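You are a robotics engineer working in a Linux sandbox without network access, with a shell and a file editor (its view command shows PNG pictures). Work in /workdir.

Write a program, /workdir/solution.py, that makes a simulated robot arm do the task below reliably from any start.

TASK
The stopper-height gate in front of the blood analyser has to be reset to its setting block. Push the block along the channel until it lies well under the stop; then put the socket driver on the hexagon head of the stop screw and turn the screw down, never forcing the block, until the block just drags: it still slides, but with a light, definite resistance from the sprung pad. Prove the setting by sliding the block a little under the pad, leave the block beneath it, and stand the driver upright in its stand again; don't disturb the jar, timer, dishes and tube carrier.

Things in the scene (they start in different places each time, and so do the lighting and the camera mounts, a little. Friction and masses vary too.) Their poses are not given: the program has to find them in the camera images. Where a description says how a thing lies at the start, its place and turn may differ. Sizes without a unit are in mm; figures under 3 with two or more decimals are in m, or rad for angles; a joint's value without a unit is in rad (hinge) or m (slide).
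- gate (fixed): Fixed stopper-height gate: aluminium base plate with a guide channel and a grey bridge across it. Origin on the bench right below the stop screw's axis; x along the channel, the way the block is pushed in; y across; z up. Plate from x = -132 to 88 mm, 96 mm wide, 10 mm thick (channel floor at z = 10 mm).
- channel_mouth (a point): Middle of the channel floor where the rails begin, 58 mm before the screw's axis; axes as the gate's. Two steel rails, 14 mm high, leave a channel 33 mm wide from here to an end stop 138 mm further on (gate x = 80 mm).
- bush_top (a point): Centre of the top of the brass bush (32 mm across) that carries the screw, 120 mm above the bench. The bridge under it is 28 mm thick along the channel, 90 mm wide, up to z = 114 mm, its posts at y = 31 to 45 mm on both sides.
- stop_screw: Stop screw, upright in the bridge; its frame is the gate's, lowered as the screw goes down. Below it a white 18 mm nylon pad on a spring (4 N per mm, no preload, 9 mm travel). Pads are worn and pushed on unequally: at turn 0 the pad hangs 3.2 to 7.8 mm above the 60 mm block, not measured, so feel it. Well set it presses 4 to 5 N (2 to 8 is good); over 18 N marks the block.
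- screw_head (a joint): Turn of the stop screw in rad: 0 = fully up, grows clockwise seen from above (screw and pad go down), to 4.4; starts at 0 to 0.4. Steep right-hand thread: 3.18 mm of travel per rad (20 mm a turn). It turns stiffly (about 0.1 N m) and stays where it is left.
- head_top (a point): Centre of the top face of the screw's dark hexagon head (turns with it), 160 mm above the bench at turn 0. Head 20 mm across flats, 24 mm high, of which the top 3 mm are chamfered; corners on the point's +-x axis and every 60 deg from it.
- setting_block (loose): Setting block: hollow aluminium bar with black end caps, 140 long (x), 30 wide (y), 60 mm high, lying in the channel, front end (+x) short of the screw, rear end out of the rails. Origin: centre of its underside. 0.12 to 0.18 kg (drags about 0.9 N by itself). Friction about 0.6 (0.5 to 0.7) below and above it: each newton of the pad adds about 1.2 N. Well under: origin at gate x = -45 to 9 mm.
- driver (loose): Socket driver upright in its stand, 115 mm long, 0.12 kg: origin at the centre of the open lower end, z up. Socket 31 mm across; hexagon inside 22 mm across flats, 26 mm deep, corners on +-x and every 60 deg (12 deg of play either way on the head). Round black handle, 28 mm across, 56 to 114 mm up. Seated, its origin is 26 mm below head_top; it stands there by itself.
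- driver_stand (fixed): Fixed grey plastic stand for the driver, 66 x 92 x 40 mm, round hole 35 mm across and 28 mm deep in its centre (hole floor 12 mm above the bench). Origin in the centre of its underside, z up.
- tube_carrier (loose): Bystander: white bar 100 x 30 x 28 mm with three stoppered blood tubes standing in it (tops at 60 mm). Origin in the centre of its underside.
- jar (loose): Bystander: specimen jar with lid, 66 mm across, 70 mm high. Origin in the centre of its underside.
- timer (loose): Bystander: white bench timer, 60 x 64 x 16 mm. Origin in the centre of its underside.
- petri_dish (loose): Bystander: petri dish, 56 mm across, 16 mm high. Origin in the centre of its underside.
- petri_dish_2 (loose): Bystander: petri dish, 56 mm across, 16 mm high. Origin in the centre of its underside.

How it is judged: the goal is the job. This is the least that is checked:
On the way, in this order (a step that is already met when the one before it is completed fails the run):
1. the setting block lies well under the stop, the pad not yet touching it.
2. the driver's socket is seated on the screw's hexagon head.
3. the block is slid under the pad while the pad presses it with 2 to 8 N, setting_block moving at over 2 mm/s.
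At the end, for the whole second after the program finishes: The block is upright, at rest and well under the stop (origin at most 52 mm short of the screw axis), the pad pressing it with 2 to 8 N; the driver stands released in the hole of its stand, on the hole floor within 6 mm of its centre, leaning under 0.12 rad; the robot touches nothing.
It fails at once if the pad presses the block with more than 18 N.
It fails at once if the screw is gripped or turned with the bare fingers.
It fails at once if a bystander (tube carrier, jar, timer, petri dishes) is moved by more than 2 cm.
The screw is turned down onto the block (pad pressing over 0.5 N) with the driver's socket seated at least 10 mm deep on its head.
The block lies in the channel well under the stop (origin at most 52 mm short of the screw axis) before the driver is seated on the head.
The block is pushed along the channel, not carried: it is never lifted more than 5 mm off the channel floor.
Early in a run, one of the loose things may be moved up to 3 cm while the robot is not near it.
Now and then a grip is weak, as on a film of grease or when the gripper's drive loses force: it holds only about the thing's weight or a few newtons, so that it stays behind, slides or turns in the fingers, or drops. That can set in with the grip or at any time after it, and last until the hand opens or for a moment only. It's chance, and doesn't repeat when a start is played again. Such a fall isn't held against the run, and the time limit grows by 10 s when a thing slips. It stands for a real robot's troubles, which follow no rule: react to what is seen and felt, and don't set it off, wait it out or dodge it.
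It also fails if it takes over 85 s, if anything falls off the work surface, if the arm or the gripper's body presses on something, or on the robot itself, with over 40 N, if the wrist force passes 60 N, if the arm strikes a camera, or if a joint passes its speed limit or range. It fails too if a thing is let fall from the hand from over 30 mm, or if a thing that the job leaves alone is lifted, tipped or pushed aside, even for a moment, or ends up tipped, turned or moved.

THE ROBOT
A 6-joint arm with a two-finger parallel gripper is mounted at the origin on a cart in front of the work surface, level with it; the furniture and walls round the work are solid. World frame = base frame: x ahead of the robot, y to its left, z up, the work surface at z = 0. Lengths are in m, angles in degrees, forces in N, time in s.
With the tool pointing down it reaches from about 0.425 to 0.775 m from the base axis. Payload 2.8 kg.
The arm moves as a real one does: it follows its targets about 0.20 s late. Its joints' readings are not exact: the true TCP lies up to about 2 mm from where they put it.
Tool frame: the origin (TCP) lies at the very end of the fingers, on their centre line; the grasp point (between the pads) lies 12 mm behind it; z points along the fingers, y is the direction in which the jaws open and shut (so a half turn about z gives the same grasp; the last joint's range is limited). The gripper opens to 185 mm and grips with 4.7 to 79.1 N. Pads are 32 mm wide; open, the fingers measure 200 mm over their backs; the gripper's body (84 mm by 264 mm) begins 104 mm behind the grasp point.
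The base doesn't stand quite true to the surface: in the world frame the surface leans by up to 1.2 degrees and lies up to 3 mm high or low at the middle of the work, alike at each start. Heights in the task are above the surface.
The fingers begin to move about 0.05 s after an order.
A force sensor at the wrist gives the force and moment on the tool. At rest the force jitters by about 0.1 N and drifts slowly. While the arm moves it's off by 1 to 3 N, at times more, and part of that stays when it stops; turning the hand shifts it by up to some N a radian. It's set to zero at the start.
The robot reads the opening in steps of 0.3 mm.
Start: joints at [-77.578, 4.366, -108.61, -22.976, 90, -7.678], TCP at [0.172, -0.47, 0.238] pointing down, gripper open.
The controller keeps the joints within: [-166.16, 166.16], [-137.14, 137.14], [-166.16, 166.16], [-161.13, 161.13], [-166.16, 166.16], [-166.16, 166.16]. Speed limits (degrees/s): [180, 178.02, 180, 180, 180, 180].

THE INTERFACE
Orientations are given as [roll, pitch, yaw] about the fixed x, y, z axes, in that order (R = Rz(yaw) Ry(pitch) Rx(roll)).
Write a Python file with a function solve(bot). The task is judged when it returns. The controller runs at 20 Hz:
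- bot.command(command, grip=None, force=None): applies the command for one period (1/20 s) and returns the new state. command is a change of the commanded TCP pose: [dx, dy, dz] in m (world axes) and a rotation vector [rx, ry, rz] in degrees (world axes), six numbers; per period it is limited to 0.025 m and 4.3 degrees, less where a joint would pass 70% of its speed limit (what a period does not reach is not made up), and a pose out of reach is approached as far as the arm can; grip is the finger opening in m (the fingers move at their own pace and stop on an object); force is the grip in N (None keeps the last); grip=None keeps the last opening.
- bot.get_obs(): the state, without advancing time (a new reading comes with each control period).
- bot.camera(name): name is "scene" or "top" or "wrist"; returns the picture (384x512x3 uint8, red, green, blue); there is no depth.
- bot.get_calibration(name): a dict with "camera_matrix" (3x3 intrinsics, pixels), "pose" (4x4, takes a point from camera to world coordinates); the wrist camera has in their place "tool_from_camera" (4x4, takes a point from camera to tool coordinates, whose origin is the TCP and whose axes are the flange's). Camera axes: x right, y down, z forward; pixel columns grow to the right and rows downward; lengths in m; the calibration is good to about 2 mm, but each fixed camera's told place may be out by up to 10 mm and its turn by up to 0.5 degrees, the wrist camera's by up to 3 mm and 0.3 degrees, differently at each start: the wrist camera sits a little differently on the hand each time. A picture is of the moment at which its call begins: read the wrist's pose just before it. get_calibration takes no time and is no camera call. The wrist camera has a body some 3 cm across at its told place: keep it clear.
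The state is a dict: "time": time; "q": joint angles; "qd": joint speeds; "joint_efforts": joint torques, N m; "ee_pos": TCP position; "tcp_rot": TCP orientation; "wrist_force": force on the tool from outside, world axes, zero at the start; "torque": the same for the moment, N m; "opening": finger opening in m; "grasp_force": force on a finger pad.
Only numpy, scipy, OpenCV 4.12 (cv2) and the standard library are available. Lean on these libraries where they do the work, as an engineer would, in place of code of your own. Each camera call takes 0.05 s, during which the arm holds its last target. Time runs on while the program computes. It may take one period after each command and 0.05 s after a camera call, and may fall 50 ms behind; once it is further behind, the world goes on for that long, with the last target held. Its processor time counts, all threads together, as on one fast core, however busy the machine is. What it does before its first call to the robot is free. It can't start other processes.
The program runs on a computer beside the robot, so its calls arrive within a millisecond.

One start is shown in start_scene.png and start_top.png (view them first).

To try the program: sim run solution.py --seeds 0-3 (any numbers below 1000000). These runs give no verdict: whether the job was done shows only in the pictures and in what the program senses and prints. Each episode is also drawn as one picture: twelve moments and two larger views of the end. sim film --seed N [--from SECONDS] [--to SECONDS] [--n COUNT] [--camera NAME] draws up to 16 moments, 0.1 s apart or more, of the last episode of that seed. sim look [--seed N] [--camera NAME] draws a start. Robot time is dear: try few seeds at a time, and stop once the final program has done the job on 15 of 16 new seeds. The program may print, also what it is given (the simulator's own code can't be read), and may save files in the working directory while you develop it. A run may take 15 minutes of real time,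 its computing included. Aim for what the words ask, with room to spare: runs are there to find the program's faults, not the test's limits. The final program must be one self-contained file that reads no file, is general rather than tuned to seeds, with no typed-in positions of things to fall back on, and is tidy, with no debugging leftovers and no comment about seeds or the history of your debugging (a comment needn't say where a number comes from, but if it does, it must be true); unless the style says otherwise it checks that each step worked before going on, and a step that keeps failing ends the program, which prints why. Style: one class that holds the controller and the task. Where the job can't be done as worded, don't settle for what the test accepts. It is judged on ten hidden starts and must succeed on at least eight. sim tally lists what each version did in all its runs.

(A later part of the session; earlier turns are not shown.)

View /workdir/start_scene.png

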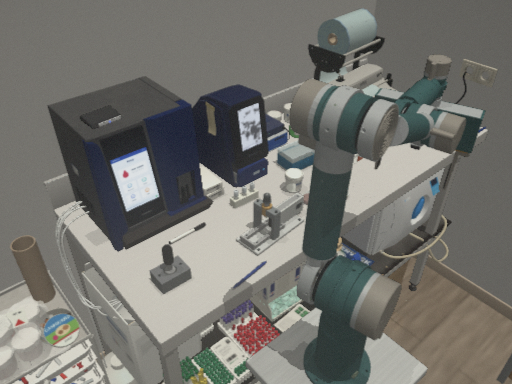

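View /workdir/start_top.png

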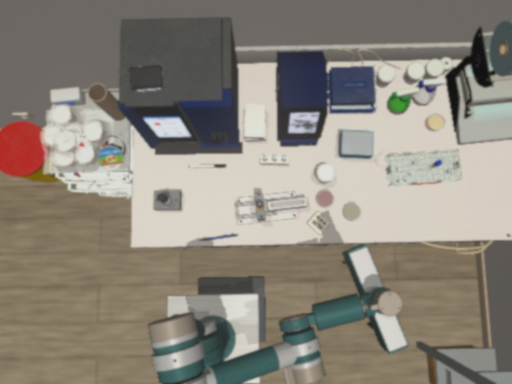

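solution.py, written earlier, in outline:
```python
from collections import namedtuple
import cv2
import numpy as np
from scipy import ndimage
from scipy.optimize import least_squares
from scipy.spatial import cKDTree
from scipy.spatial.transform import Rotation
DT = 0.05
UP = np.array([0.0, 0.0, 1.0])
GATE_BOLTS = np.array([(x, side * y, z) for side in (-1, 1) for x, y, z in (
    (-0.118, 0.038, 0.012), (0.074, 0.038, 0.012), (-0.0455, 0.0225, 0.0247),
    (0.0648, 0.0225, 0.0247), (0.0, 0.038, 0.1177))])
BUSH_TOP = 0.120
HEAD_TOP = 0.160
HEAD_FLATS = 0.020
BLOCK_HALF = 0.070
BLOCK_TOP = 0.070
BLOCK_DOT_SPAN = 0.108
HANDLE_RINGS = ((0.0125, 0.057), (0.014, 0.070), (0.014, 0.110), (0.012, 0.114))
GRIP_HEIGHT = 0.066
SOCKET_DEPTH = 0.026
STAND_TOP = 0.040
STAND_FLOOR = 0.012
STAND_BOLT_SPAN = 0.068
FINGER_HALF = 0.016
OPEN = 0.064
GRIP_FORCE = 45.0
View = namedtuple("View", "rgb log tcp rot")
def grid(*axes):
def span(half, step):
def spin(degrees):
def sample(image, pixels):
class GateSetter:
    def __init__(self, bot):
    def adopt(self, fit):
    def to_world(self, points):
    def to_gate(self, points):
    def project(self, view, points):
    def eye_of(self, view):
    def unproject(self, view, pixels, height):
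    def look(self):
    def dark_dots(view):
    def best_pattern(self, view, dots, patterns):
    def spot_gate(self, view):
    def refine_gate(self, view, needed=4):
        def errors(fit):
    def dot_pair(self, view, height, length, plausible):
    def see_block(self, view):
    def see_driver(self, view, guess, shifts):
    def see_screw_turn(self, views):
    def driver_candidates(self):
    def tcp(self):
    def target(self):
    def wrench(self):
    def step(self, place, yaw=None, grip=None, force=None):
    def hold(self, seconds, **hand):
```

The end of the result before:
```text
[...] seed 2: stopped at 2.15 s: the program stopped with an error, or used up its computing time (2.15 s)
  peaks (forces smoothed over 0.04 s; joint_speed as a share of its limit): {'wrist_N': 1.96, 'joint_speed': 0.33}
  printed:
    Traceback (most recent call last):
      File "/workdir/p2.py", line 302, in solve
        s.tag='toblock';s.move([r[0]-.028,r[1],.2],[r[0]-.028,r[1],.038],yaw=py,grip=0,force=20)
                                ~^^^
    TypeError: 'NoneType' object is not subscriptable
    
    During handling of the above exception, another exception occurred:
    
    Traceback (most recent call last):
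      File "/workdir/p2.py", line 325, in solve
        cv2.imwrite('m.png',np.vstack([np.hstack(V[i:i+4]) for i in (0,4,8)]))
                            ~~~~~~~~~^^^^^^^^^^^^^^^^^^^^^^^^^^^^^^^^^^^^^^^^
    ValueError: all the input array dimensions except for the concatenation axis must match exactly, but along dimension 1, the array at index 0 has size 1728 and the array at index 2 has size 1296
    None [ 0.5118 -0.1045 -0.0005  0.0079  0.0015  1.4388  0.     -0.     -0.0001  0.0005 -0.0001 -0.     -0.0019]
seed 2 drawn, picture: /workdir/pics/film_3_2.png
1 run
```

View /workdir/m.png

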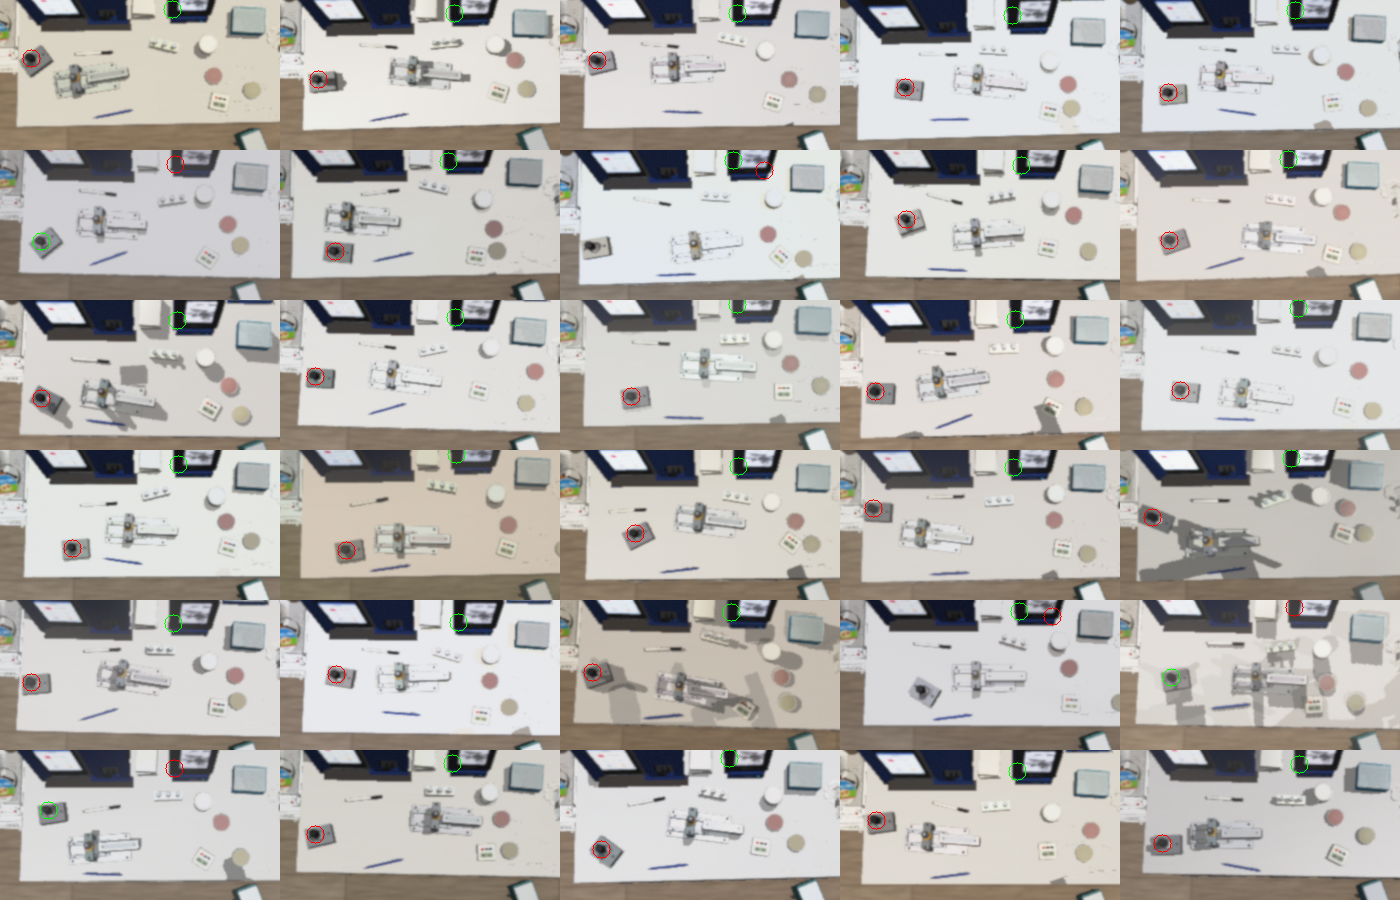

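```bash
cd /workdir; sed -i 's/assert s.spot_gate(v);r=/assert s.spot_gate(v);s.move([-.06,0,.19],yaw=s.gate_yaw-180,grip=.12);v=s.look();s.refine_gate(v);r=/; s/\*0\]\*10/*0]*12/; s/\[.46,-.02,.24\]/[.46,-.06,.24]/' p2.py
sim run p2.py --seeds 2
python3 -c "
import pickle
L=pickle.load(open('d/p2.pkl','rb'))[0]
for t,r in L[::2]:
  if t and t!='toblock':print(t,' '.join('%.1f'%x for x in r))"
```

View /workdir/m.png

```text
seed 2: ran (31.95 s)
  peaks (forces smoothed over 0.04 s; joint_speed as a share of its limit): {'wrist_N': 10.95, 'joint_speed': 0.4}
  printed:
    [-0.1681  0.0002  0.07  ] [ 0.5123 -0.1039  0.0006  0.0057  0.0012  1.4394 -0.0002 -0.0008  0.     -0.0019  0.0008 -0.0003 -0.0053]
    [-0.1739 -0.003   0.07  ]
    7.0 [ 0.5113 -0.1069  0.0021  0.0078  0.0001  1.4368  0.0036  0.0004  0.0001 -0.0046 -0.0003  0.0026 -0.0087]
    [0.3168 0.0584 0.012 ] [0.3144 0.0662 0.012 ] 0.8215397
    (array([0.3147, 0.0659, 0.012 ]), np.float32(0.80417037))
seed 2 drawn, picture: /workdir/pics/film_4_2.png
1 run
push 4.7 -196.1 0.2 38.0 -197.9 -1.5 41.3 -97.5 -97.6 -0.8 0.3 0.3 0.6 0.3 0.0
push 4.8 -196.1 0.2 38.0 -197.8 -0.9 40.6 -97.5 -97.6 -0.6 0.2 0.0 1.0 0.3 0.0
push 4.9 -196.1 0.2 38.0 -197.6 -0.4 39.9 -97.5 -97.6 -0.7 0.3 -0.0 0.2 0.3 0.0
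push 5.0 -195.6 0.2 38.0 -197.5 -0.1 39.4 -97.5 -97.6 -0.6 0.3 -0.2 1.5 0.3 0.0
push 5.1 -193.2 0.2 38.0 -197.4 0.2 39.2 -97.5 -97.6 -0.7 0.1 -0.1 0.4 0.3 0.0
push 5.2 -188.8 0.2 38.0 -196.5 0.6 38.7 -97.5 -97.5 -0.9 0.3 -0.2 1.2 0.3 0.0
push 5.3 -183.9 0.2 38.0 -193.2 0.8 37.7 -97.5 -97.6 -0.8 0.4 -0.3 0.6 0.3 0.0
push 5.4 -179.0 0.2 38.0 -188.3 1.2 36.3 -97.5 -97.5 -0.3 0.6 -0.3 1.1 0.3 0.0
push 5.5 -174.1 0.2 38.0 -183.6 1.0 36.6 -97.5 -97.5 -1.5 0.9 -0.7 1.9 0.3 0.3
push 5.6 -169.2 0.1 38.0 -178.8 0.5 37.6 -97.5 -97.5 -0.9 0.5 -0.3 1.9 0.3 0.3
push 5.7 -164.3 0.1 38.0 -173.9 0.2 38.2 -97.5 -97.5 -1.3 0.1 -0.3 2.5 0.3 0.3
push 5.8 -159.4 0.1 38.0 -169.1 0.1 38.5 -97.5 -97.5 -1.3 0.2 -0.5 0.4 0.3 0.3
push 5.9 -154.5 0.1 38.0 -164.2 0.1 38.6 -97.5 -97.5 -1.6 0.2 -0.4 1.7 0.3 0.3
push 6.0 -149.6 0.1 38.0 -159.4 0.0 38.7 -97.5 -97.5 -1.5 0.3 -0.6 1.8 0.3 0.3
push 6.1 -144.7 0.1 38.0 -154.5 -0.0 38.7 -97.5 -97.5 -1.2 0.5 -0.6 1.9 0.3 0.3
push 6.2 -139.8 0.0 38.0 -149.6 -0.1 38.8 -97.5 -97.5 -1.1 0.0 -0.6 1.4 0.3 0.3
push 6.3 -134.9 0.0 38.0 -144.7 -0.1 38.8 -97.5 -97.5 -1.5 -0.2 -0.6 2.2 0.3 0.3
push 6.4 -131.5 0.0 38.0 -139.9 -0.1 38.8 -97.5 -97.5 -1.5 0.6 -0.6 1.1 0.3 0.3
push 6.5 -130.0 -0.0 38.0 -135.6 -0.0 38.8 -97.5 -97.5 -1.4 0.3 -0.5 1.8 0.3 0.3
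push 6.6 -130.0 -0.0 38.0 -132.7 -0.0 38.8 -97.5 -97.5 -1.4 0.5 -0.6 1.0 0.3 0.3
push 6.7 -130.0 -0.0 38.0 -131.4 -0.1 38.8 -97.5 -97.5 -1.1 0.1 -0.6 0.4 0.3 0.3
push 6.8 -130.0 -0.0 38.0 -131.0 -0.1 38.8 -97.5 -97.5 -1.2 0.1 -0.6 1.6 0.3 0.3
push 6.9 -129.9 -0.0 38.0 -130.8 -0.1 38.8 -97.5 -97.5 -1.3 0.2 -0.5 1.8 0.3 0.3
push 7.0 -129.4 -0.0 38.0 -130.7 -0.0 38.8 -97.5 -97.5 -1.3 0.2 -0.5 1.9 0.3 0.3
push 7.1 -128.6 -0.0 38.0 -130.5 -0.0 38.8 -97.5 -97.5 -1.4 0.4 -0.4 1.6 0.3 0.3
push 7.2 -127.7 -0.0 38.0 -129.8 -0.1 38.8 -97.5 -97.5 -1.4 0.3 -0.3 1.5 0.3 0.3
push 7.3 -126.8 -0.0 38.0 -129.0 -0.1 38.8 -97.5 -97.5 -1.4 0.3 -0.3 1.5 0.3 0.3
push 7.4 -125.8 -0.0 38.0 -128.0 -0.2 38.8 -97.5 -97.5 -1.3 0.4 -0.4 2.0 0.3 0.3
push 7.5 -124.9 -0.0 38.0 -127.1 -0.1 38.8 -97.5 -97.5 -1.3 0.3 -0.5 0.9 0.3 0.3
push 7.6 -124.3 -0.0 38.0 -126.2 -0.1 38.8 -97.5 -97.5 -1.3 0.3 -0.3 -0.4 0.3 0.3
push 7.7 -124.0 -0.0 38.0 -125.4 -0.2 38.8 -97.5 -97.5 -1.2 0.3 -0.6 0.6 0.3 0.3
push 7.8 -124.0 -0.0 38.0 -124.8 -0.1 38.8 -97.5 -97.5 -1.3 0.4 -0.5 0.9 0.3 0.3
push 7.9 -124.0 -0.0 38.0 -124.6 -0.2 38.8 -97.5 -97.5 -1.4 0.5 -0.6 1.2 0.3 0.3
push 8.0 -124.0 -0.0 38.0 -124.5 -0.2 38.8 -97.5 -97.5 -1.4 0.2 -0.5 2.4 0.3 0.3
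push 8.1 -124.5 0.0 38.0 -124.5 -0.1 38.8 -97.5 -97.5 -1.4 0.2 -0.4 1.1 0.3 0.3
push 8.2 -127.0 0.0 38.0 -124.5 -0.2 38.8 -97.5 -97.5 -1.3 0.2 -0.4 0.5 0.3 0.3
push 8.3 -131.0 0.0 38.0 -124.5 -0.2 38.8 -97.5 -97.5 -1.2 0.3 -0.4 0.9 0.3 0.3
push 8.4 -133.5 -0.0 38.0 -125.7 0.2 38.8 -97.5 -97.4 -0.2 -0.0 -0.1 0.7 0.3 0.0
push 8.5 -134.0 0.0 38.0 -129.2 -0.1 39.7 -97.5 -97.4 -1.0 0.1 0.1 1.7 0.3 0.0
push 8.6 -134.0 0.0 38.0 -132.2 -0.8 40.5 -97.5 -97.5 -0.9 0.0 -0.0 2.2 0.3 0.0
push 8.7 -134.0 0.0 38.0 -133.5 -0.7 40.2 -97.5 -97.5 -0.7 0.2 0.0 1.6 0.3 0.0
push 8.8 -134.0 0.0 38.0 -134.0 -0.4 39.5 -97.5 -97.5 -0.7 0.2 -0.0 0.7 0.3 0.0
pick 14.1 313.1 83.3 184.5 311.7 87.9 191.6 2.5 2.4 1.4 0.4 0.6 -0.7 116.1 0.0
pick 14.2 313.7 74.5 168.7 312.1 86.9 188.6 2.5 2.4 1.0 0.8 0.8 -1.6 99.5 0.0
pick 14.2 314.3 67.3 144.5 314.9 80.4 181.5 2.5 2.5 1.4 1.3 0.8 -0.5 81.1 0.0
pick 14.3 314.4 66.2 118.1 317.4 71.1 167.3 2.5 2.5 1.3 -0.2 1.3 0.6 66.8 0.0
pick 14.4 314.4 66.2 94.0 317.9 66.3 144.2 2.5 2.5 1.4 -0.1 0.7 -0.7 64.3 0.0
pick 14.6 314.4 66.2 80.7 317.7 65.3 118.7 2.5 2.5 1.4 0.9 -1.3 -0.8 64.0 0.0
pick 14.7 314.4 66.2 78.0 317.1 65.9 97.6 2.5 2.6 2.0 0.8 -0.9 -0.8 64.0 0.0
pick 14.8 314.4 66.2 78.0 316.7 66.5 85.4 2.5 2.6 1.3 0.3 -0.9 -0.9 64.0 0.0
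pick 14.8 314.4 66.2 78.0 316.6 66.1 81.5 2.5 2.6 1.5 0.4 -0.5 -1.0 64.0 0.0
pick 14.9 314.4 66.2 78.0 316.0 65.6 80.8 2.5 2.5 1.3 0.6 0.1 -0.4 64.0 0.0
pick 15.1 314.4 66.2 78.0 314.9 65.5 80.2 2.5 2.5 1.7 0.9 0.2 -0.7 59.9 0.0
pick 15.2 314.4 66.2 78.0 314.4 65.6 79.7 2.5 2.5 1.6 0.5 0.0 -0.8 43.7 0.0
pick 15.3 314.4 66.2 78.0 314.2 65.8 79.3 2.5 2.5 2.3 0.9 0.8 -1.2 27.5 30.0
pick 15.4 314.4 66.2 78.0 314.2 65.7 79.3 2.5 2.5 1.9 1.0 2.1 -1.6 27.5 30.0
pick 15.5 314.4 66.2 78.0 314.2 65.7 79.3 2.5 2.5 1.9 1.2 3.0 -1.1 27.5 30.0
pick 15.6 314.4 66.2 78.0 314.2 65.6 79.3 2.5 2.5 1.8 1.4 3.8 -1.2 27.5 30.0
pick 15.7 314.4 66.2 78.0 314.2 65.6 79.3 2.5 2.5 1.8 1.3 4.6 -1.1 27.5 30.0
pick 15.8 314.4 66.2 78.0 314.2 65.6 79.3 2.5 2.5 1.9 1.4 5.3 -0.9 27.5 30.0
pick 15.9 314.4 66.2 78.0 314.2 65.6 79.3 2.5 2.5 1.9 1.5 5.4 -0.3 27.5 30.0
pick 16.0 314.4 66.2 78.0 314.2 65.6 79.3 2.5 2.5 1.9 1.7 5.4 -0.8 27.5 30.0
seat 19.2 0.0 0.0 229.0 -0.6 -0.4 230.4 2.5 2.5 1.4 0.5 -1.0 -1.4 27.5 30.0
seat 19.4 0.0 0.0 229.0 -0.7 -0.3 230.2 2.5 2.5 1.3 0.5 -1.1 -0.8 27.5 30.0
seat 19.4 0.0 0.0 229.0 -0.7 -0.2 230.0 2.5 2.5 1.5 0.3 -1.1 -0.7 27.5 30.0
seat 19.6 0.0 0.0 228.4 -0.7 -0.2 229.9 2.5 2.5 1.4 0.4 -1.1 0.0 27.5 30.0
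seat 19.6 0.0 0.0 227.8 -0.7 -0.2 229.6 2.5 2.5 1.4 0.3 -1.1 -0.2 27.5 30.0
seat 19.8 0.0 -0.0 227.2 -0.7 -0.1 229.1 2.5 2.5 1.4 0.5 -1.1 -0.1 27.5 30.0
seat 19.9 0.0 -0.0 226.6 -0.7 -0.1 228.5 2.5 2.5 1.2 0.5 -1.2 -0.7 27.5 30.0
seat 19.9 0.0 -0.0 226.0 -0.7 -0.1 227.9 2.5 2.5 1.5 0.2 -1.3 -0.1 27.5 30.0
seat 20.1 0.0 -0.0 225.4 -0.7 -0.1 227.3 2.5 2.5 1.3 0.4 -1.0 -0.6 27.5 30.0
seat 20.1 0.0 -0.0 224.8 -0.6 -0.1 226.7 2.5 2.5 1.4 0.4 -1.3 -0.3 27.5 30.0
seat 20.2 0.0 -0.0 224.2 -0.6 -0.1 226.1 2.5 2.5 1.5 0.3 -1.1 -0.9 27.5 30.0
seat 20.4 0.0 -0.0 223.6 -0.6 -0.1 225.5 2.5 2.5 1.2 0.4 -1.1 -0.7 27.5 30.0
seat 20.4 0.0 -0.0 223.0 -0.6 -0.1 224.9 2.5 2.5 1.4 0.5 -1.0 0.2 27.5 30.0
seat 20.6 0.0 -0.0 222.4 -0.6 -0.2 224.4 2.5 2.5 1.4 0.7 -0.4 -1.1 27.5 30.0
seat 20.6 0.0 -0.0 221.8 -0.6 -0.3 223.9 2.5 2.5 1.7 1.2 0.8 -1.1 27.5 30.0
seat 20.8 0.0 -0.0 221.2 -0.7 -0.3 223.4 2.5 2.5 1.8 1.5 2.0 -0.7 27.5 30.0
seat 20.9 0.0 -0.0 221.2 -0.7 -0.4 223.0 2.5 2.5 1.5 1.8 3.3 -0.8 27.5 30.0
seat 20.9 0.0 -0.0 221.2 -0.7 -0.4 222.7 2.5 2.5 1.3 2.0 4.2 -0.6 27.5 30.0
seat 21.1 0.0 -0.0 221.3 -0.7 -0.4 222.5 2.5 2.5 1.5 2.1 4.9 -0.9 27.5 30.0
seat 21.1 0.0 -0.0 221.3 -0.7 -0.5 222.5 2.5 2.5 1.4 2.0 5.1 -0.5 27.5 30.0
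seat 21.2 0.0 -0.0 221.4 -0.7 -0.4 222.5 2.5 2.5 1.4 1.9 5.2 -1.3 27.5 30.0
seat 21.4 0.0 -0.0 221.5 -0.7 -0.4 222.5 2.5 2.5 1.5 2.0 5.3 -1.5 27.5 30.0
seat 21.4 0.0 -0.0 221.6 -0.7 -0.4 222.5 2.5 2.5 1.3 2.1 5.3 0.5 27.5 30.0
seat 21.6 0.0 -0.0 221.7 -0.7 -0.4 222.5 2.5 2.5 1.4 1.9 5.3 -1.2 27.5 30.0
seat 21.6 0.0 -0.0 221.8 -0.7 -0.4 222.5 1.3 2.5 1.4 2.1 5.3 -0.2 27.5 30.0
seat 21.8 0.0 -0.0 221.9 -0.7 -0.4 222.5 0.1 1.9 0.7 2.0 4.8 1.2 27.5 30.0
seat 21.9 0.0 -0.0 222.0 -0.8 -0.4 222.5 -1.1 1.0 -0.2 1.7 3.8 0.6 27.5 30.0
seat 21.9 0.0 -0.0 222.0 -0.8 -0.4 222.5 -2.3 -0.1 -0.5 1.8 2.6 2.3 27.5 30.0
seat 22.1 0.0 -0.0 222.0 -0.7 -0.4 222.4 -3.5 -1.3 -0.7 1.8 2.0 2.0 27.5 30.0
seat 22.1 0.0 -0.0 221.9 -0.8 -0.2 222.3 -4.7 -2.5 -0.7 1.9 3.1 2.1 27.5 30.0
seat 22.2 0.0 -0.0 221.9 -0.7 -0.0 222.1 -5.9 -3.7 -1.1 1.5 2.2 3.9 27.5 30.0
seat 22.4 0.0 -0.0 221.9 -0.7 0.1 222.1 -7.1 -4.9 -0.9 1.3 2.3 2.9 27.5 30.0
seat 22.4 0.0 -0.0 221.9 -0.7 0.2 222.0 -8.3 -6.1 -1.2 1.6 2.4 3.3 27.5 30.0
seat 22.6 0.0 -0.0 221.9 -0.7 0.2 222.0 -9.5 -7.3 -1.3 1.2 2.3 3.5 27.5 30.0
seat 22.6 0.0 -0.0 221.8 -0.7 0.3 221.9 -10.7 -8.5 -1.4 1.6 2.6 3.2 27.5 30.0
seat 22.8 0.0 -0.0 221.8 -0.7 0.3 222.0 -11.9 -9.7 -1.3 1.8 2.5 3.4 27.5 30.0
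seat 22.9 0.0 -0.0 221.8 -0.6 0.3 221.9 -13.1 -10.9 -1.1 1.8 2.2 3.7 27.5 30.0
seat 22.9 0.0 -0.0 221.8 -0.6 0.3 221.9 -14.3 -12.1 -0.9 1.8 2.1 2.5 27.5 30.0
seat 23.1 0.0 -0.0 221.8 -0.7 0.3 221.9 -15.5 -13.3 -1.0 2.2 2.3 4.3 27.5 30.0
seat 23.1 0.0 -0.0 221.7 -0.6 0.3 221.9 -16.7 -14.5 -1.2 2.0 2.7 3.3 27.5 30.0
seat 23.2 0.0 0.0 221.7 -0.6 0.3 221.9 -17.9 -15.7 -0.9 1.9 2.4 4.2 27.5 30.0
seat 23.4 0.0 -0.0 221.7 -0.7 0.3 221.9 -19.1 -16.9 -0.9 2.0 2.6 3.5 27.5 30.0
seat 23.4 0.0 0.0 221.7 -0.6 0.3 221.9 -20.3 -18.1 -1.1 2.1 2.7 2.9 27.5 30.0
seat 23.6 0.0 0.0 221.7 -0.7 0.3 221.9 -21.5 -19.3 -1.1 2.2 2.4 4.4 27.5 30.0
seat 23.6 0.0 0.0 221.7 -0.6 0.3 221.9 -22.7 -20.5 -0.7 2.0 2.6 3.8 27.5 30.0
seat 23.8 -0.0 0.0 221.7 -0.6 0.3 221.9 -23.9 -21.7 -1.0 2.1 3.1 2.8 27.5 30.0
seat 23.9 -0.0 0.0 221.7 -0.4 0.2 222.0 -25.1 -22.9 -1.7 2.4 1.7 3.7 27.5 30.0
seat 23.9 -0.0 0.0 221.6 -0.3 0.1 222.1 -26.3 -24.1 -1.5 2.9 2.5 2.9 27.5 30.0
seat 24.1 -0.0 0.0 221.6 -0.4 0.0 222.2 -27.5 -25.3 -1.7 2.9 2.8 3.6 27.5 30.0
seat 24.1 0.0 0.0 221.6 -0.4 0.0 222.3 -28.7 -26.5 -1.4 2.9 3.1 4.2 27.5 30.0
seat 24.2 0.0 0.0 221.6 -0.4 0.0 222.3 -29.9 -27.7 -1.7 3.0 3.2 3.9 27.5 30.0
seat 24.4 0.0 0.0 221.6 -0.4 0.0 222.3 -31.1 -28.9 -1.9 3.3 3.5 4.1 27.5 30.0
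seat 24.4 0.0 0.0 221.7 -0.4 -0.0 222.3 -32.3 -30.1 -1.7 3.2 3.4 3.5 27.5 30.0
seat 24.6 0.0 0.0 221.7 -0.4 -0.0 222.3 -33.5 -31.3 -1.8 3.0 3.7 3.6 27.5 30.0
seat 24.6 -0.0 0.0 221.7 -0.4 0.0 222.2 -34.7 -32.5 -1.9 3.0 3.5 3.3 27.5 30.0
seat 24.8 -0.0 0.0 221.7 -0.4 -0.0 222.3 -35.9 -33.7 -1.7 3.5 3.3 2.5 27.5 30.0
seat 24.9 0.0 0.0 221.7 -0.4 -0.0 222.3 -37.1 -34.9 -1.6 3.3 3.5 2.7 27.5 30.0
seat 24.9 -0.0 0.0 221.8 -0.4 -0.0 222.3 -38.3 -36.1 -0.9 2.9 3.4 2.8 27.5 30.0
seat 25.1 -0.0 0.0 221.8 -0.4 -0.1 222.4 -39.5 -37.3 -1.2 3.5 1.7 2.6 27.5 30.0
seat 25.1 -0.0 0.0 221.7 -0.4 -0.1 222.4 -40.7 -38.5 -1.0 3.4 1.6 2.9 27.5 30.0
seat 25.2 0.0 0.0 221.7 -0.4 -0.1 222.4 -41.9 -39.7 -1.4 3.3 1.6 1.8 27.5 30.0
sink 25.4 -0.0 0.0 220.7 -0.4 -0.1 222.4 -41.9 -40.8 -1.5 3.6 1.8 1.7 27.5 30.0
sink 25.4 -0.0 0.0 219.7 -0.4 -0.1 222.4 -41.9 -41.5 -1.2 3.5 1.9 3.1 27.5 30.0
sink 25.6 -0.0 0.0 218.7 -0.4 -0.5 222.7 -41.9 -41.7 -0.4 4.0 -0.4 0.2 27.5 30.0
sink 25.6 -0.0 0.0 217.7 -0.6 -1.6 223.4 -41.9 -41.9 0.3 3.7 1.2 -0.8 27.5 30.0
sink 25.8 -0.0 0.0 217.2 -0.7 -2.2 222.9 -41.9 -41.9 -0.1 3.0 7.8 -0.6 27.5 30.0
sink 25.9 -0.0 0.0 217.2 -0.8 -2.6 222.4 -41.9 -41.9 -0.2 2.9 9.2 -0.3 27.5 30.0
sink 25.9 -0.0 0.0 217.2 -0.9 -2.7 222.3 -41.9 -41.9 -0.3 3.1 9.9 -1.1 27.5 30.0
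sink 26.1 -0.0 0.0 217.2 -0.9 -2.8 222.2 -41.9 -41.9 -0.4 3.2 10.5 -1.1 27.5 30.0
sink 26.1 -0.0 0.0 217.2 -0.9 -2.8 222.2 -41.9 -41.9 -0.4 3.3 10.4 -0.8 27.5 30.0
sink 26.2 -0.0 -0.1 217.5 -0.9 -2.8 222.2 -41.9 -41.9 -0.4 3.1 10.1 -0.5 27.5 30.0
sink 26.4 -0.3 -0.8 219.0 -0.9 -2.8 222.2 -41.9 -41.9 -0.5 3.0 10.3 0.1 27.5 30.0
sink 26.4 -0.6 -2.0 221.4 -0.9 -2.8 222.2 -41.9 -41.9 -0.6 3.1 10.2 -0.9 27.5 30.0
sink 26.6 -0.8 -2.7 222.9 -0.8 -2.5 222.2 -41.9 -41.9 -0.3 2.3 5.3 -0.1 27.5 30.0
sink 26.6 -0.9 -2.8 223.2 -0.8 -2.2 222.5 -41.9 -41.9 0.1 1.9 1.5 -0.8 27.5 30.0
sink 26.8 -0.9 -2.8 223.2 -0.7 -2.3 222.7 -41.9 -41.9 0.0 1.9 -0.5 0.1 27.5 30.0
sink 26.9 -0.9 -2.8 223.2 -0.8 -2.5 223.1 -41.9 -41.9 0.2 1.7 -0.7 -1.0 27.5 30.0
sink 26.9 -0.9 -2.8 223.2 -0.8 -2.8 223.5 -41.9 -41.9 0.3 1.8 -0.8 0.7 27.5 30.0
turn 27.1 -0.9 -2.8 223.2 -0.9 -2.9 223.8 -44.9 -42.0 0.6 1.6 -0.9 -0.6 27.5 30.0
turn 27.2 -0.9 -2.8 223.2 -0.9 -3.0 223.9 -47.9 -43.4 -0.2 1.6 -1.2 -0.8 27.5 30.0
turn 27.3 -0.9 -2.8 223.2 -1.1 -3.0 224.0 -50.9 -45.6 -0.3 1.6 -0.6 -1.7 27.5 30.0
turn 27.4 -0.9 -2.8 223.2 -1.2 -3.0 224.1 -53.9 -48.3 -0.7 2.0 -0.2 0.3 27.5 30.0
turn 27.5 -0.9 -2.8 223.2 -1.2 -3.1 224.1 -56.9 -51.2 -0.8 1.4 -0.3 1.2 27.5 30.0
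turn 27.6 -0.9 -2.8 223.2 -1.2 -3.1 224.2 -59.9 -54.2 -1.4 1.9 -0.3 2.0 27.5 30.0
turn 27.7 -0.9 -2.8 223.2 -1.3 -3.1 224.2 -62.9 -57.1 -1.0 1.8 0.0 1.0 27.5 30.0
turn 27.8 -0.9 -2.8 223.2 -1.3 -3.1 224.2 -65.9 -60.1 -1.3 1.5 -0.0 1.5 27.5 30.0
turn 27.9 -0.9 -2.8 223.2 -1.3 -3.1 224.2 -68.9 -63.1 -0.9 2.1 0.4 3.0 27.5 30.0
turn 28.0 -0.9 -2.8 223.2 -1.3 -3.1 224.2 -71.9 -66.1 -0.9 2.1 0.1 3.0 27.5 30.0
turn 28.1 -0.9 -2.8 223.2 -1.3 -3.0 224.2 -74.9 -69.1 -1.1 2.7 0.8 2.3 27.5 30.0
turn 28.2 -0.9 -2.8 223.2 -1.3 -3.0 224.2 -77.9 -72.1 -1.2 2.7 0.7 2.8 27.5 30.0
turn 28.3 -0.9 -2.8 223.2 -1.3 -3.0 224.2 -80.9 -75.1 -1.2 3.0 0.7 2.8 27.5 30.0
turn 28.4 -0.9 -2.8 223.2 -1.3 -3.0 224.2 -83.9 -78.1 -0.8 2.7 0.7 3.3 27.5 30.0
turn 28.5 -0.9 -2.8 223.2 -1.3 -3.0 224.2 -86.9 -81.2 -1.0 2.9 0.8 3.4 27.5 30.0
turn 28.6 -0.9 -2.8 223.2 -1.4 -3.2 224.5 -89.9 -84.2 -1.0 1.6 1.3 0.7 27.5 30.0
turn 28.7 -0.9 -2.8 223.2 -1.4 -3.5 224.9 -92.9 -87.2 -1.3 0.7 2.5 2.9 27.5 30.0
turn 28.8 -0.9 -2.8 223.2 -1.4 -3.6 225.0 -95.9 -90.2 -1.3 0.7 2.5 2.0 27.5 30.0
turn 28.9 -0.9 -2.8 223.2 -1.4 -3.7 225.1 -98.9 -93.2 -1.3 1.2 2.0 2.7 27.5 30.0
turn 29.0 -0.9 -2.8 223.2 -1.5 -3.7 225.1 -101.9 -96.2 -1.5 0.6 1.9 2.3 27.5 30.0
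turn 29.1 -0.9 -2.8 223.2 -1.4 -3.7 225.1 -104.9 -99.2 -1.8 0.4 1.4 2.8 27.5 30.0
turn 29.2 -0.9 -2.8 223.2 -1.5 -3.7 225.1 -107.9 -102.2 -1.9 1.0 1.4 2.6 27.5 30.0
turn 29.3 -0.9 -2.8 223.2 -1.5 -3.8 225.1 -110.9 -105.2 -2.0 1.3 1.4 2.0 27.5 30.0
turn 29.4 -0.9 -2.8 223.2 -1.5 -3.7 225.0 -113.9 -108.2 -2.2 1.7 2.9 3.7 27.5 30.0
turn 29.5 -0.9 -2.8 223.2 -1.6 -3.7 225.0 -116.9 -111.2 -1.9 1.2 2.1 3.5 27.5 30.0
turn 29.6 -0.9 -2.8 223.2 -1.6 -3.6 225.0 -116.9 -114.0 -2.2 1.3 1.2 1.9 27.5 30.0
turn 29.7 -0.9 -2.8 223.2 -1.5 -3.6 225.0 -116.9 -115.7 -1.8 1.2 1.5 2.4 27.5 30.0
turn 29.8 -0.9 -2.8 223.2 -1.5 -3.5 224.9 -116.9 -116.4 -2.2 1.1 2.4 3.2 27.5 30.0
turn 29.9 -0.9 -2.8 223.2 -1.6 -3.5 224.7 -116.9 -116.7 -2.3 1.2 4.1 3.7 27.5 30.0
turn 30.0 -0.9 -2.8 223.2 -1.5 -3.5 224.7 -116.9 -116.8 -2.2 1.3 4.6 4.2 27.5 30.0
rel 30.1 -0.9 -2.8 223.2 -1.4 -3.1 224.2 -116.9 -116.9 -1.4 1.1 -0.3 1.3 31.5 0.0
rel 30.2 -0.9 -2.8 223.2 -1.4 -2.9 223.8 -116.9 -116.9 -0.9 0.6 -0.2 1.2 47.7 0.1
rel 30.3 -0.9 -2.8 223.2 -1.4 -2.9 223.8 -116.9 -116.9 -0.7 0.5 -0.2 1.0 61.5 0.1
rel 30.4 -0.9 -2.8 223.2 -1.4 -2.9 223.8 -116.9 -116.9 -0.9 0.5 -0.2 2.0 63.6 0.1
rel 30.5 -0.9 -2.8 223.2 -1.4 -2.9 223.8 -116.9 -116.9 -0.9 0.5 -0.2 1.4 64.0 0.1
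rel 30.6 -0.9 -2.8 223.2 -1.3 -2.9 223.8 -116.9 -116.9 -0.8 0.5 -0.2 1.7 64.0 0.1
```

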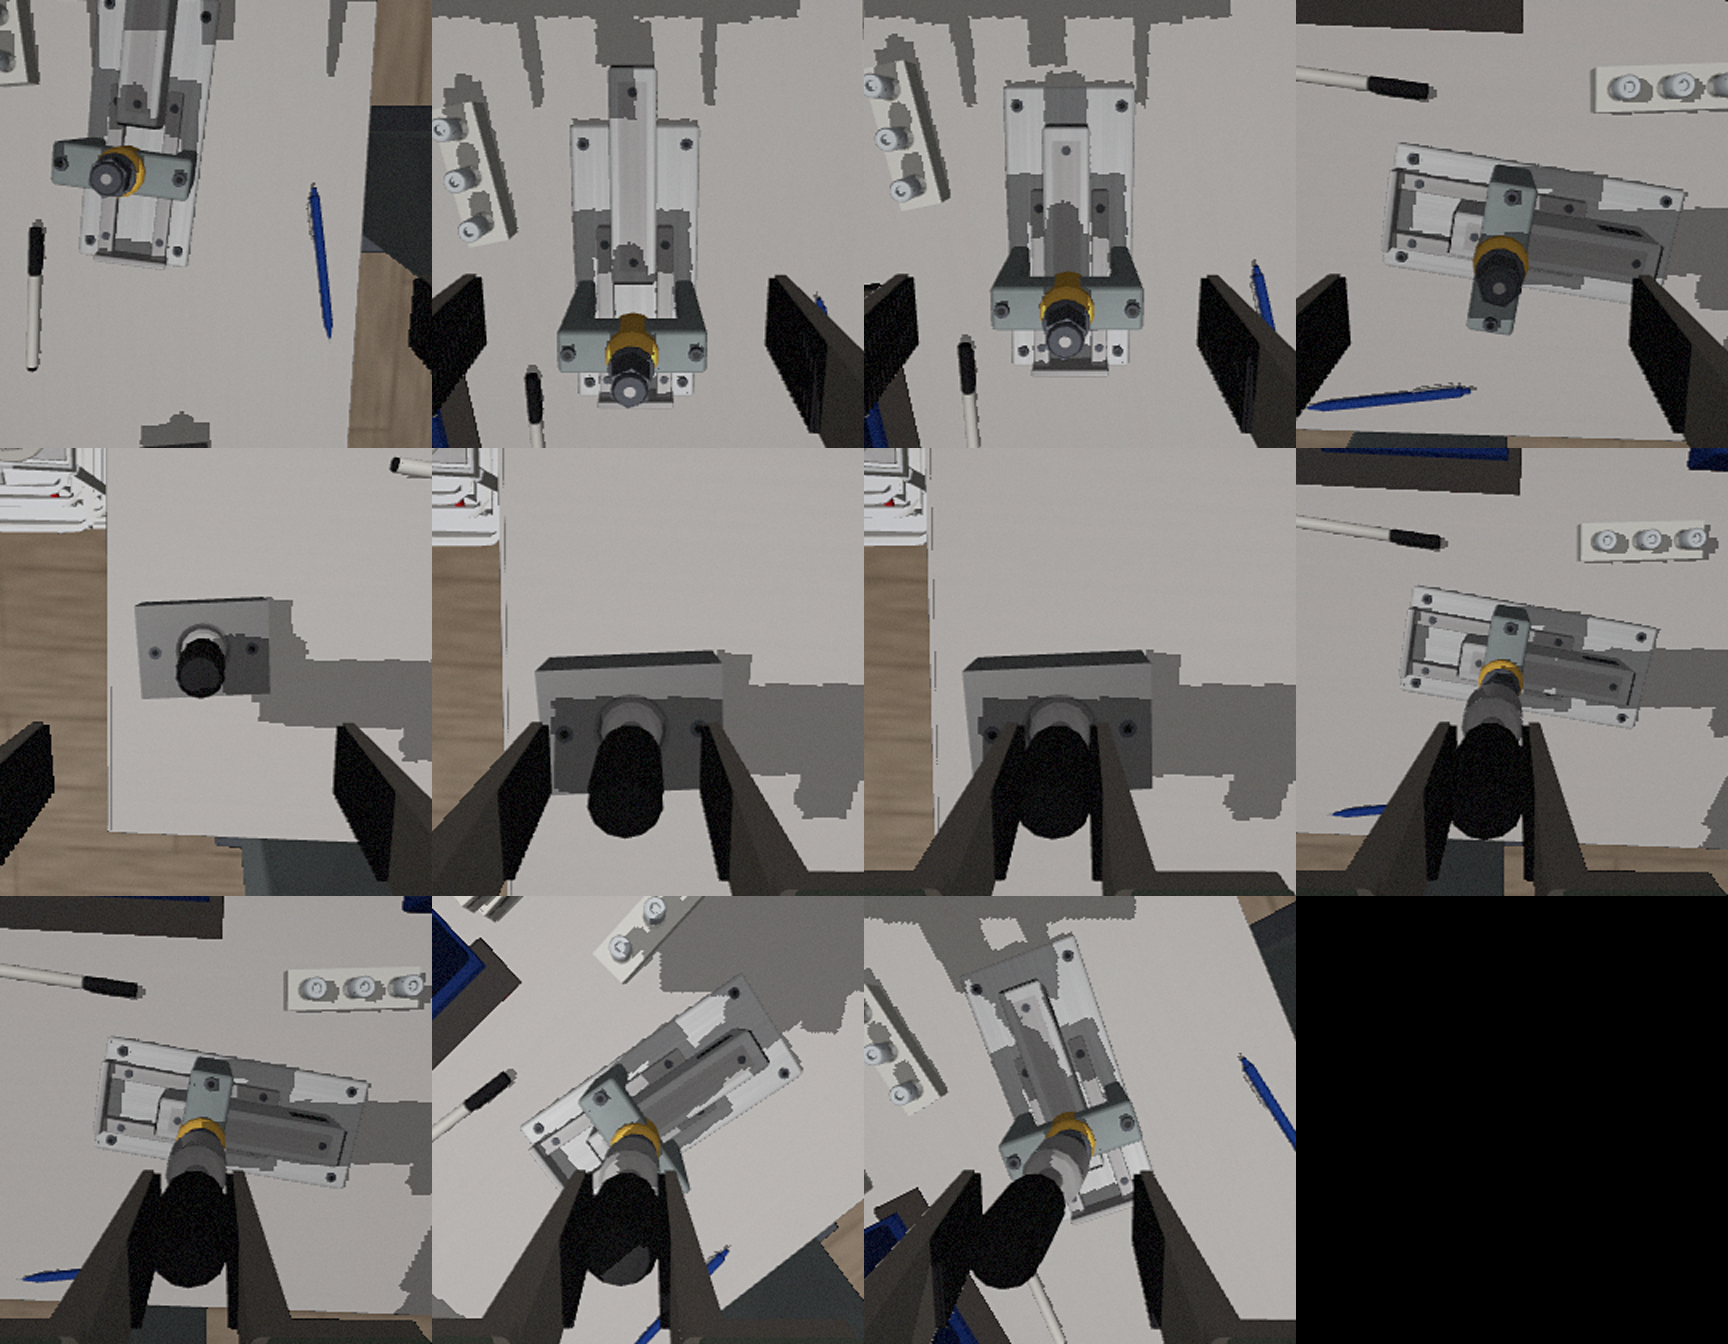

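```bash
cd /workdir; cat > pc.py <<'E'
import pickle
def solve(bot): pickle.dump({c:bot.get_calibration(c) for c in ("scene","top","wrist")},open('d/cal2.pkl','wb'))
E
sim run pc.py --seeds 2 | head -1
cat > a4.py <<'E'
import pickle,time
import solution
from solution import *
np.set_printoptions(precision=2,suppress=True,linewidth=160)
L,V,fit=pickle.load(open('d/p2.pkl','rb'));V=[View(*v) for v in V];cal=pickle.load(open('d/cal2.pkl','rb'));print(cal['wrist'])
class B:
    def get_obs(s):return dict(ee_pos=[0,0,0],tcp_rot=[0,0,0])
    def get_calibration(s,n):return cal[n]
g=GateSetter(B());g.spot_gate(V[0])
for i in (1,2,3,7,8,9,10):
    print(i,g.refine_gate(V[i]),len(g.sightings[-1][1]),g.fit*1e3)
    if i in(3,10):
      for v,p,px in g.sightings:e=g.project(v,p)-px;print('   ',e.mean(0),e.std(0))
      for v in V[:4]:
        d,_=g.dark_dots(v._replace(log=-cv2.GaussianBlur(v.log,(0,0),2)));P=g.unproject(v,d,.1596);print('  head',P[np.hypot(P[:,0],P[:,1]).argmin()]*1e3)
for i in range(4,10):
    t=g.to_gate(V[i].tcp);p=t-UP*.067 if i>4 else np.array([.3144,.066,.012])
    a=g.see_driver(V[i],p,grid(span(.003,.0002),span(.003,.0002),span(.008,.001)));b=g.see_driver(V[i],p,grid(span(.003,.0002),span(.003,.0002),[0]))
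    q=g.dot_pair(V[i],.041,.068,lambda m,a:np.linalg.norm((m-p)[:,:2],axis=1)<.005)
    print(i,t*1e3,(a[0]-t)*1e3,a[1],(b[0]-t)*1e3,b[1],q and ((q[0]-t)*1e3,np.linalg.norm(q[1])))
o=[]
for i in (5,8):
    v=V[i];t=g.to_gate(v.tcp);p=g.see_driver(v,t-UP*.067,grid(span(.003,.0002),span(.003,.0002),[0]))[0]
    im=cv2.resize((255*(v.rgb[170:300,205:305,::-1]/255)**.5).astype(np.uint8),None,fx=8,fy=8,interpolation=cv2.INTER_CUBIC)
    a=np.linspace(0,6.28,60)
    for r,z in HANDLE_RINGS+((.0155,0),(.0155,.036)):
        for u in g.project(v,p+np.c_[r*np.cos(a),r*np.sin(a),a*0+z]):cv2.circle(im,tuple(((u-[205,170]+.5)*8).astype(int)),1,(0,0,255),-1)
    o.append(im)
cv2.imwrite('m.png',np.hstack(o))
E
python3 a4.py
```

View /workdir/m.png

```text
seed 2: ran (1.3 s)
{'camera_matrix': array([[326.81,   0.  , 264.69],
       [  0.  , 326.81, 192.46],
       [  0.  ,   0.  ,   1.  ]]), 'tool_from_camera': array([[ 0.  , -0.97, -0.24,  0.08],
       [ 1.  ,  0.  , -0.  ,  0.01],
       [ 0.  , -0.24,  0.97, -0.21],
       [ 0.  ,  0.  ,  0.  ,  1.  ]])}
1 True 8 [ 512.27 -103.94    0.55    5.7     1.16 1439.39   -0.2    -0.78    0.05   -1.94    0.77   -0.26   -5.29]
2 True 9 [ 512.25 -103.6     0.86    6.05    1.58 1439.69   -0.31   -0.92    0.1    -2.67    1.21   -0.49   -6.68]
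3 True 8 [ 511.25 -106.91    2.08    7.79    0.08 1436.81    3.55    0.42    0.07   -4.62   -0.32    2.6    -8.68]
    [0.11 0.13] [0.25 0.44]
    [-0.01  0.05] [0.26 0.41]
    [-0.09  0.01] [0.32 0.36]
    [-0.  0.] [0.2  0.21]
  head [ -0.8    0.31 159.6 ]
  head [ -1.28   0.19 159.6 ]
  head [ -1.15   0.24 159.6 ]
  head [ -0.11  -0.33 159.6 ]
7 True 8 [ 511.32 -106.94    2.67    8.06   -0.8  1436.57    3.48    0.77    0.14   -4.79   -1.35    2.87  -10.51]
8 True 8 [ 511.33 -106.96    2.74    7.92   -0.83 1436.67    3.44    0.81    0.14   -4.72   -1.48    2.94  -10.83]
9 True 7 [ 511.34 -106.94    2.68    7.99   -0.77 1436.72    3.41    0.76    0.08   -4.57   -1.34    2.86  -10.55]
10 True 7 [ 511.38 -106.93    3.1     8.15   -1.23 1436.69    3.2     0.8     0.07   -4.25   -1.46    2.72  -11.75]
    [0.13 0.19] [0.26 0.42]
    [-0.04  0.07] [0.26 0.41]
    [-0.13  0.03] [0.32 0.36]
    [ 0.06 -0.01] [0.19 0.19]
    [-0.04  0.01] [0.18 0.16]
    [-0.06 -0.01] [0.22 0.14]
    [ 0.09 -0.1 ] [0.24 0.44]
    [ 0.05 -0.12] [0.31 0.29]
  head [ -0.73   0.32 159.6 ]
  head [ -1.28   0.2  159.6 ]
  head [ -1.12   0.27 159.6 ]
  head [ -0.13  -0.44 159.6 ]
4 [311.23  88.44 190.06] [   3.17  -20.64 -186.06] 0.83533823 [   2.97  -22.04 -178.06] 0.81732076 (array([   3.47,  -21.69, -149.06]), np.float64(1.0025517792689844))
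5 [315.97  66.03  78.83] [ -1.8   2.8 -74. ] 0.834565 [ -1.6   0.  -67. ] 0.77476853 None
6 [314.21  66.07  77.31] [ -0.2   2.6 -73. ] 0.652837 [ -0.4   0.4 -67. ] 0.6239429 (array([  0.34,   0.83, -36.31]), np.float64(0.9945585839461085))
7 [  1.39   0.27 260.5 ] [  0.    1.8 -71. ] 0.66309166 [  0.4  -0.4 -67. ] 0.64902496 (array([   1.09,    2.49, -219.5 ]), np.float64(1.0115447081722369))
8 [ -0.15  -0.74 229.3 ] [  0.4   0.4 -68. ] 0.63709337 [  0.4  -0.2 -67. ] 0.6367362 (array([  -3.55,   -2.64, -188.3 ]), np.float64(0.9959636188487694))
9 [ -0.51  -3.02 221.87] [  2.4   2.  -73. ] 0.6489679 [  0.   0. -67.] 0.5940267 None
```

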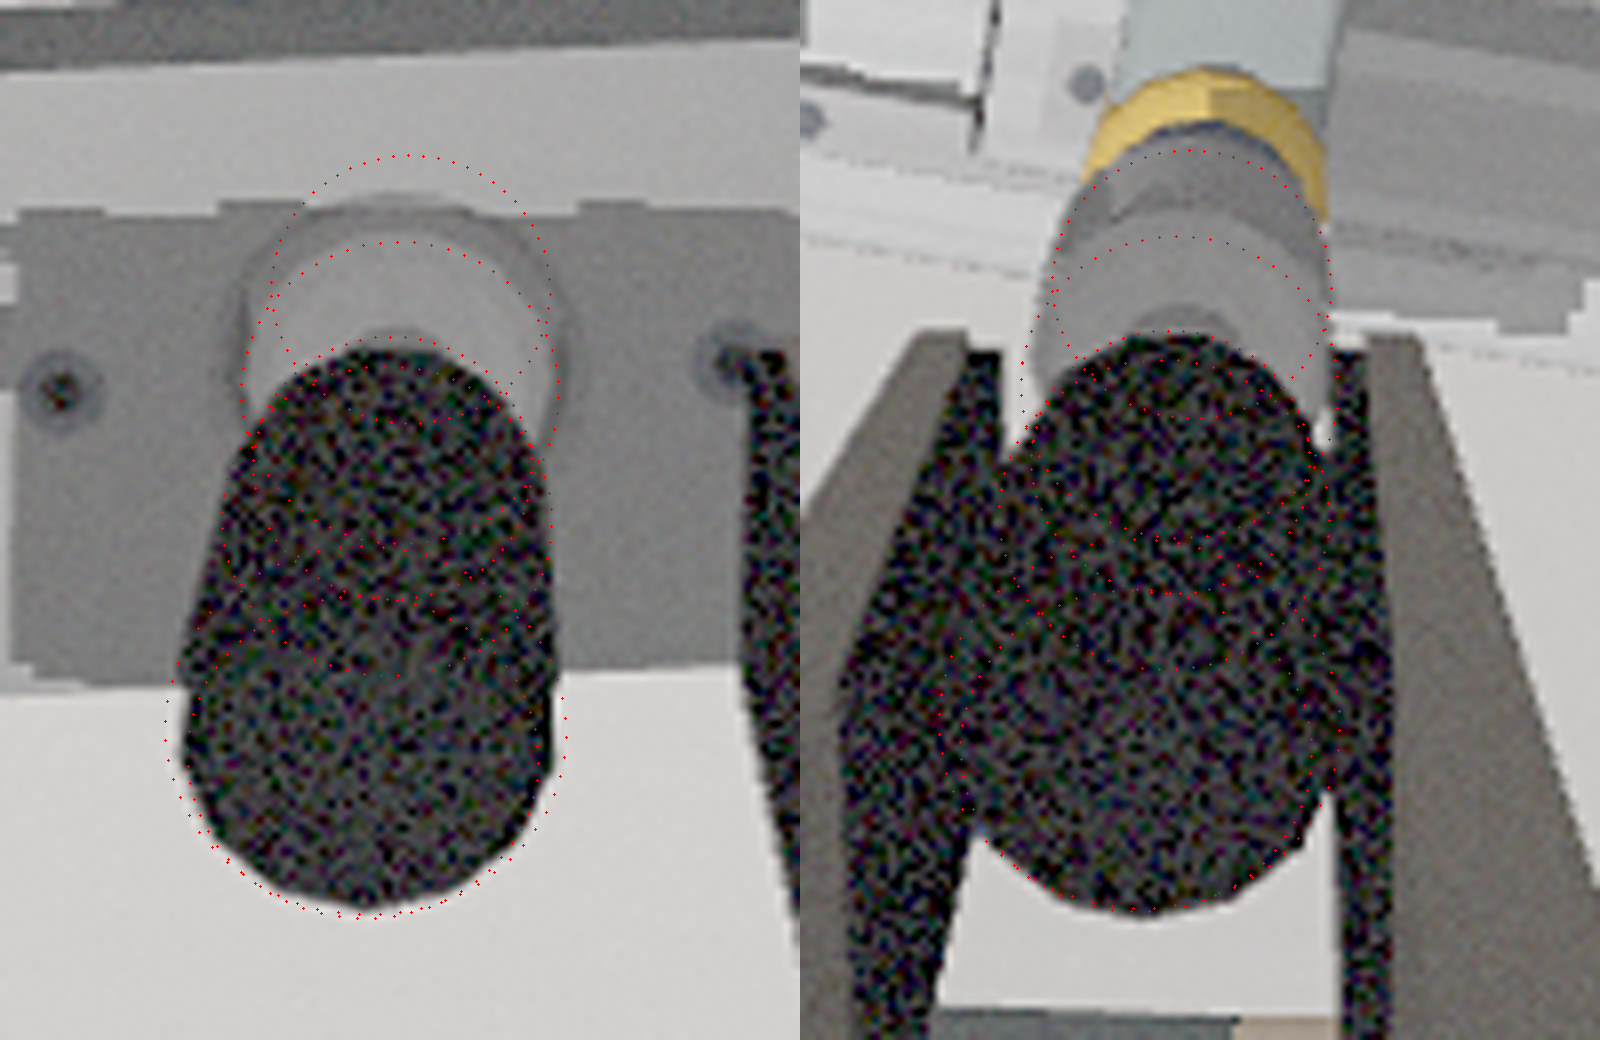

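```bash
cd /workdir; cat > a5.py <<'E'
import pickle
from solution import *
np.set_printoptions(precision=2,suppress=True,linewidth=160)
cal=pickle.load(open('d/cal2.pkl','rb'));D=pickle.load(open('d/p1.pkl','rb'))
print(abs(cal['wrist']['tool_from_camera']-D['cal']['wrist']['tool_from_camera']).max())
class B:
    i=0
    def get_obs(s):return D['views'][s.i][0]
    def camera(s,n):return D['views'][s.i][1]
    def get_calibration(s,n):return s.c[n]
b=B();b.c=D['cal'];g1=GateSetter(b);V1=[g1.look() for b.i in range(6)];b.c=cal;g2=GateSetter(b)
V2=[View(*v) for v in pickle.load(open('d/p2.pkl','rb'))[1]]
for g,V,h in ((g1,[V1[i] for i in (1,0,2,3,4,5)],.1593),(g2,[V2[i] for i in (0,1,2,3,7,8,9,10)],.1596)):
    g.spot_gate(V[0]);[g.refine_gate(v) for v in V[1:]];S=[]
    for v,p,px in g.sightings:
        idx=cKDTree(GATE_BOLTS).query(p)[1]
        d,_=g.dark_dots(v._replace(log=-cv2.GaussianBlur(v.log,(0,0),2)));e=np.linalg.norm(d-g.project(v,[0,0,h]),axis=1)
        if e.min()<3 and len(S)<4:idx=np.r_[idx,10];px=np.r_[px,d[[e.argmin()]]]
        S.append((v,idx,px))
    M=np.r_[GATE_BOLTS,[[0,0,h]]];prior = 0.25 / np.array([np.inf, np.inf, 0.005, 0.015, 0.015, np.inf] + [0.002] * 3 + [0.004] * 4)
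    def f(x):
        g.adopt(x[:13]);P=M+x[14:].reshape(-1,3);c=g.told_matrix[:2,2]
        dd=lambda u:c+(u-c)*(1+x[13]*10*(((u-c)/327)**2).sum(1,keepdims=True))
        return np.concatenate([(dd(g.project(v,P[i]))-px).ravel() for v,i,px in S]+[prior*x[:13],x[14:]*.25/.002,x[13:14]*20])
    r=least_squares(f,np.r_[g.fit,np.zeros(34)],loss='soft_l1',f_scale=.4,x_scale=.003);print(r.x[:14]*1e3);P=M+r.x[14:].reshape(-1,3);print(P.T*1e3)
    for v,i,px in S:print(i,(g.project(v,P[i])-px).T[1])
E
python3 a5.py
```

```text
4.714837434915964e-06
[ 475.66   67.67    0.98   10.61   -2.02 1713.52    1.98    2.77    0.14    0.06    1.94    4.11    0.56    0.15]
[[-118.17   74.04  -45.3    64.93   -0.15 -118.19   74.12  -45.52   65.06   -0.14   -0.07]
 [ -38.16  -37.99  -22.79  -22.57  -38.04   37.98   37.97   22.98   22.43   38.07    0.12]
 [  12.03   12.88   24.4    24.89  117.66   11.5    12.45   25.02   24.25  117.6   159.01]]
[ 0  1  2  3  4  5  6  7  8  9 10] [-0.01  0.01 -0.1  -0.17  0.01  0.09  0.31 -0.    0.01  0.13  0.04]
[0 2 4 5 6 7 9] [ 0.02  0.05 -0.04 -0.01 -1.02 -0.    0.02]
[ 0  1  2  3  4  5  6  8  9 10] [ 0.03  0.1  -0.13  0.05 -0.16 -0.08  0.07  0.2  -0.43  0.  ]
[ 0  1  2  3  4  5  6  8  9 10] [ 0.11  0.17 -0.    0.07 -0.17  0.05 -0.03 -0.09  0.06 -0.01]
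[0 1 2 3 4 6 8] [ 0.07  0.28 -0.49 -0.07  0.19  0.16 -0.11]
[0 1 2 3 6 8] [-0.13 -0.22  0.64  0.06  0.02 -0.14]
[ 511.27 -106.9    -0.41    8.73   -1.09 1436.63    2.7     0.96   -0.27   -0.91   -1.71    2.63   -1.64    1.13]
[[-117.85   73.86  -44.98   64.25   -0.08 -117.86   73.67  -44.76   64.55    0.07   -0.25]
 [ -37.99  -38.07  -22.52  -22.67  -37.93   37.81   38.01   22.54   22.58   38.02    0.22]
 [  11.79    9.59   24.     26.3   118.95   11.43   12.13   24.18   24.84  119.01  159.35]]
[ 0  1  3  4  5  6  7  8  9 10] [ 0.58 -0.22 -0.11  0.82  0.19  0.44  0.09 -0.23  0.02  0.04]
[ 0  1  2  4  5  7  8  9 10] [-0.09  0.33  0.07 -0.06  0.17  0.05  0.04 -0.01  0.02]
[ 0  1  2  3  4  5  7  8  9 10] [-0.06  0.14  0.01 -0.02  0.01  0.1  -0.03  0.11 -0.1  -0.09]
[ 0  1  2  3  4  6  8  9 10] [ 0.05 -0.18  0.14 -0.07 -0.01 -0.1  -0.09 -0.05 -0.03]
[0 1 2 3 4 5 6 8] [ 0.13  0.11  0.14 -0.02  0.01  0.06  0.29 -0.04]
[0 1 2 3 4 5 6 8] [ 0.13  0.02 -0.09 -0.01  0.04  0.01  0.1  -0.09]
[0 1 2 3 4 5 6] [ 0.16 -0.05 -0.01  0.02 -0.02 -0.07 -0.99]
[0 2 4 5 7 8 9] [ 0.12 -0.45 -0.08 -0.01 -0.02  0.01 -0.01]
```

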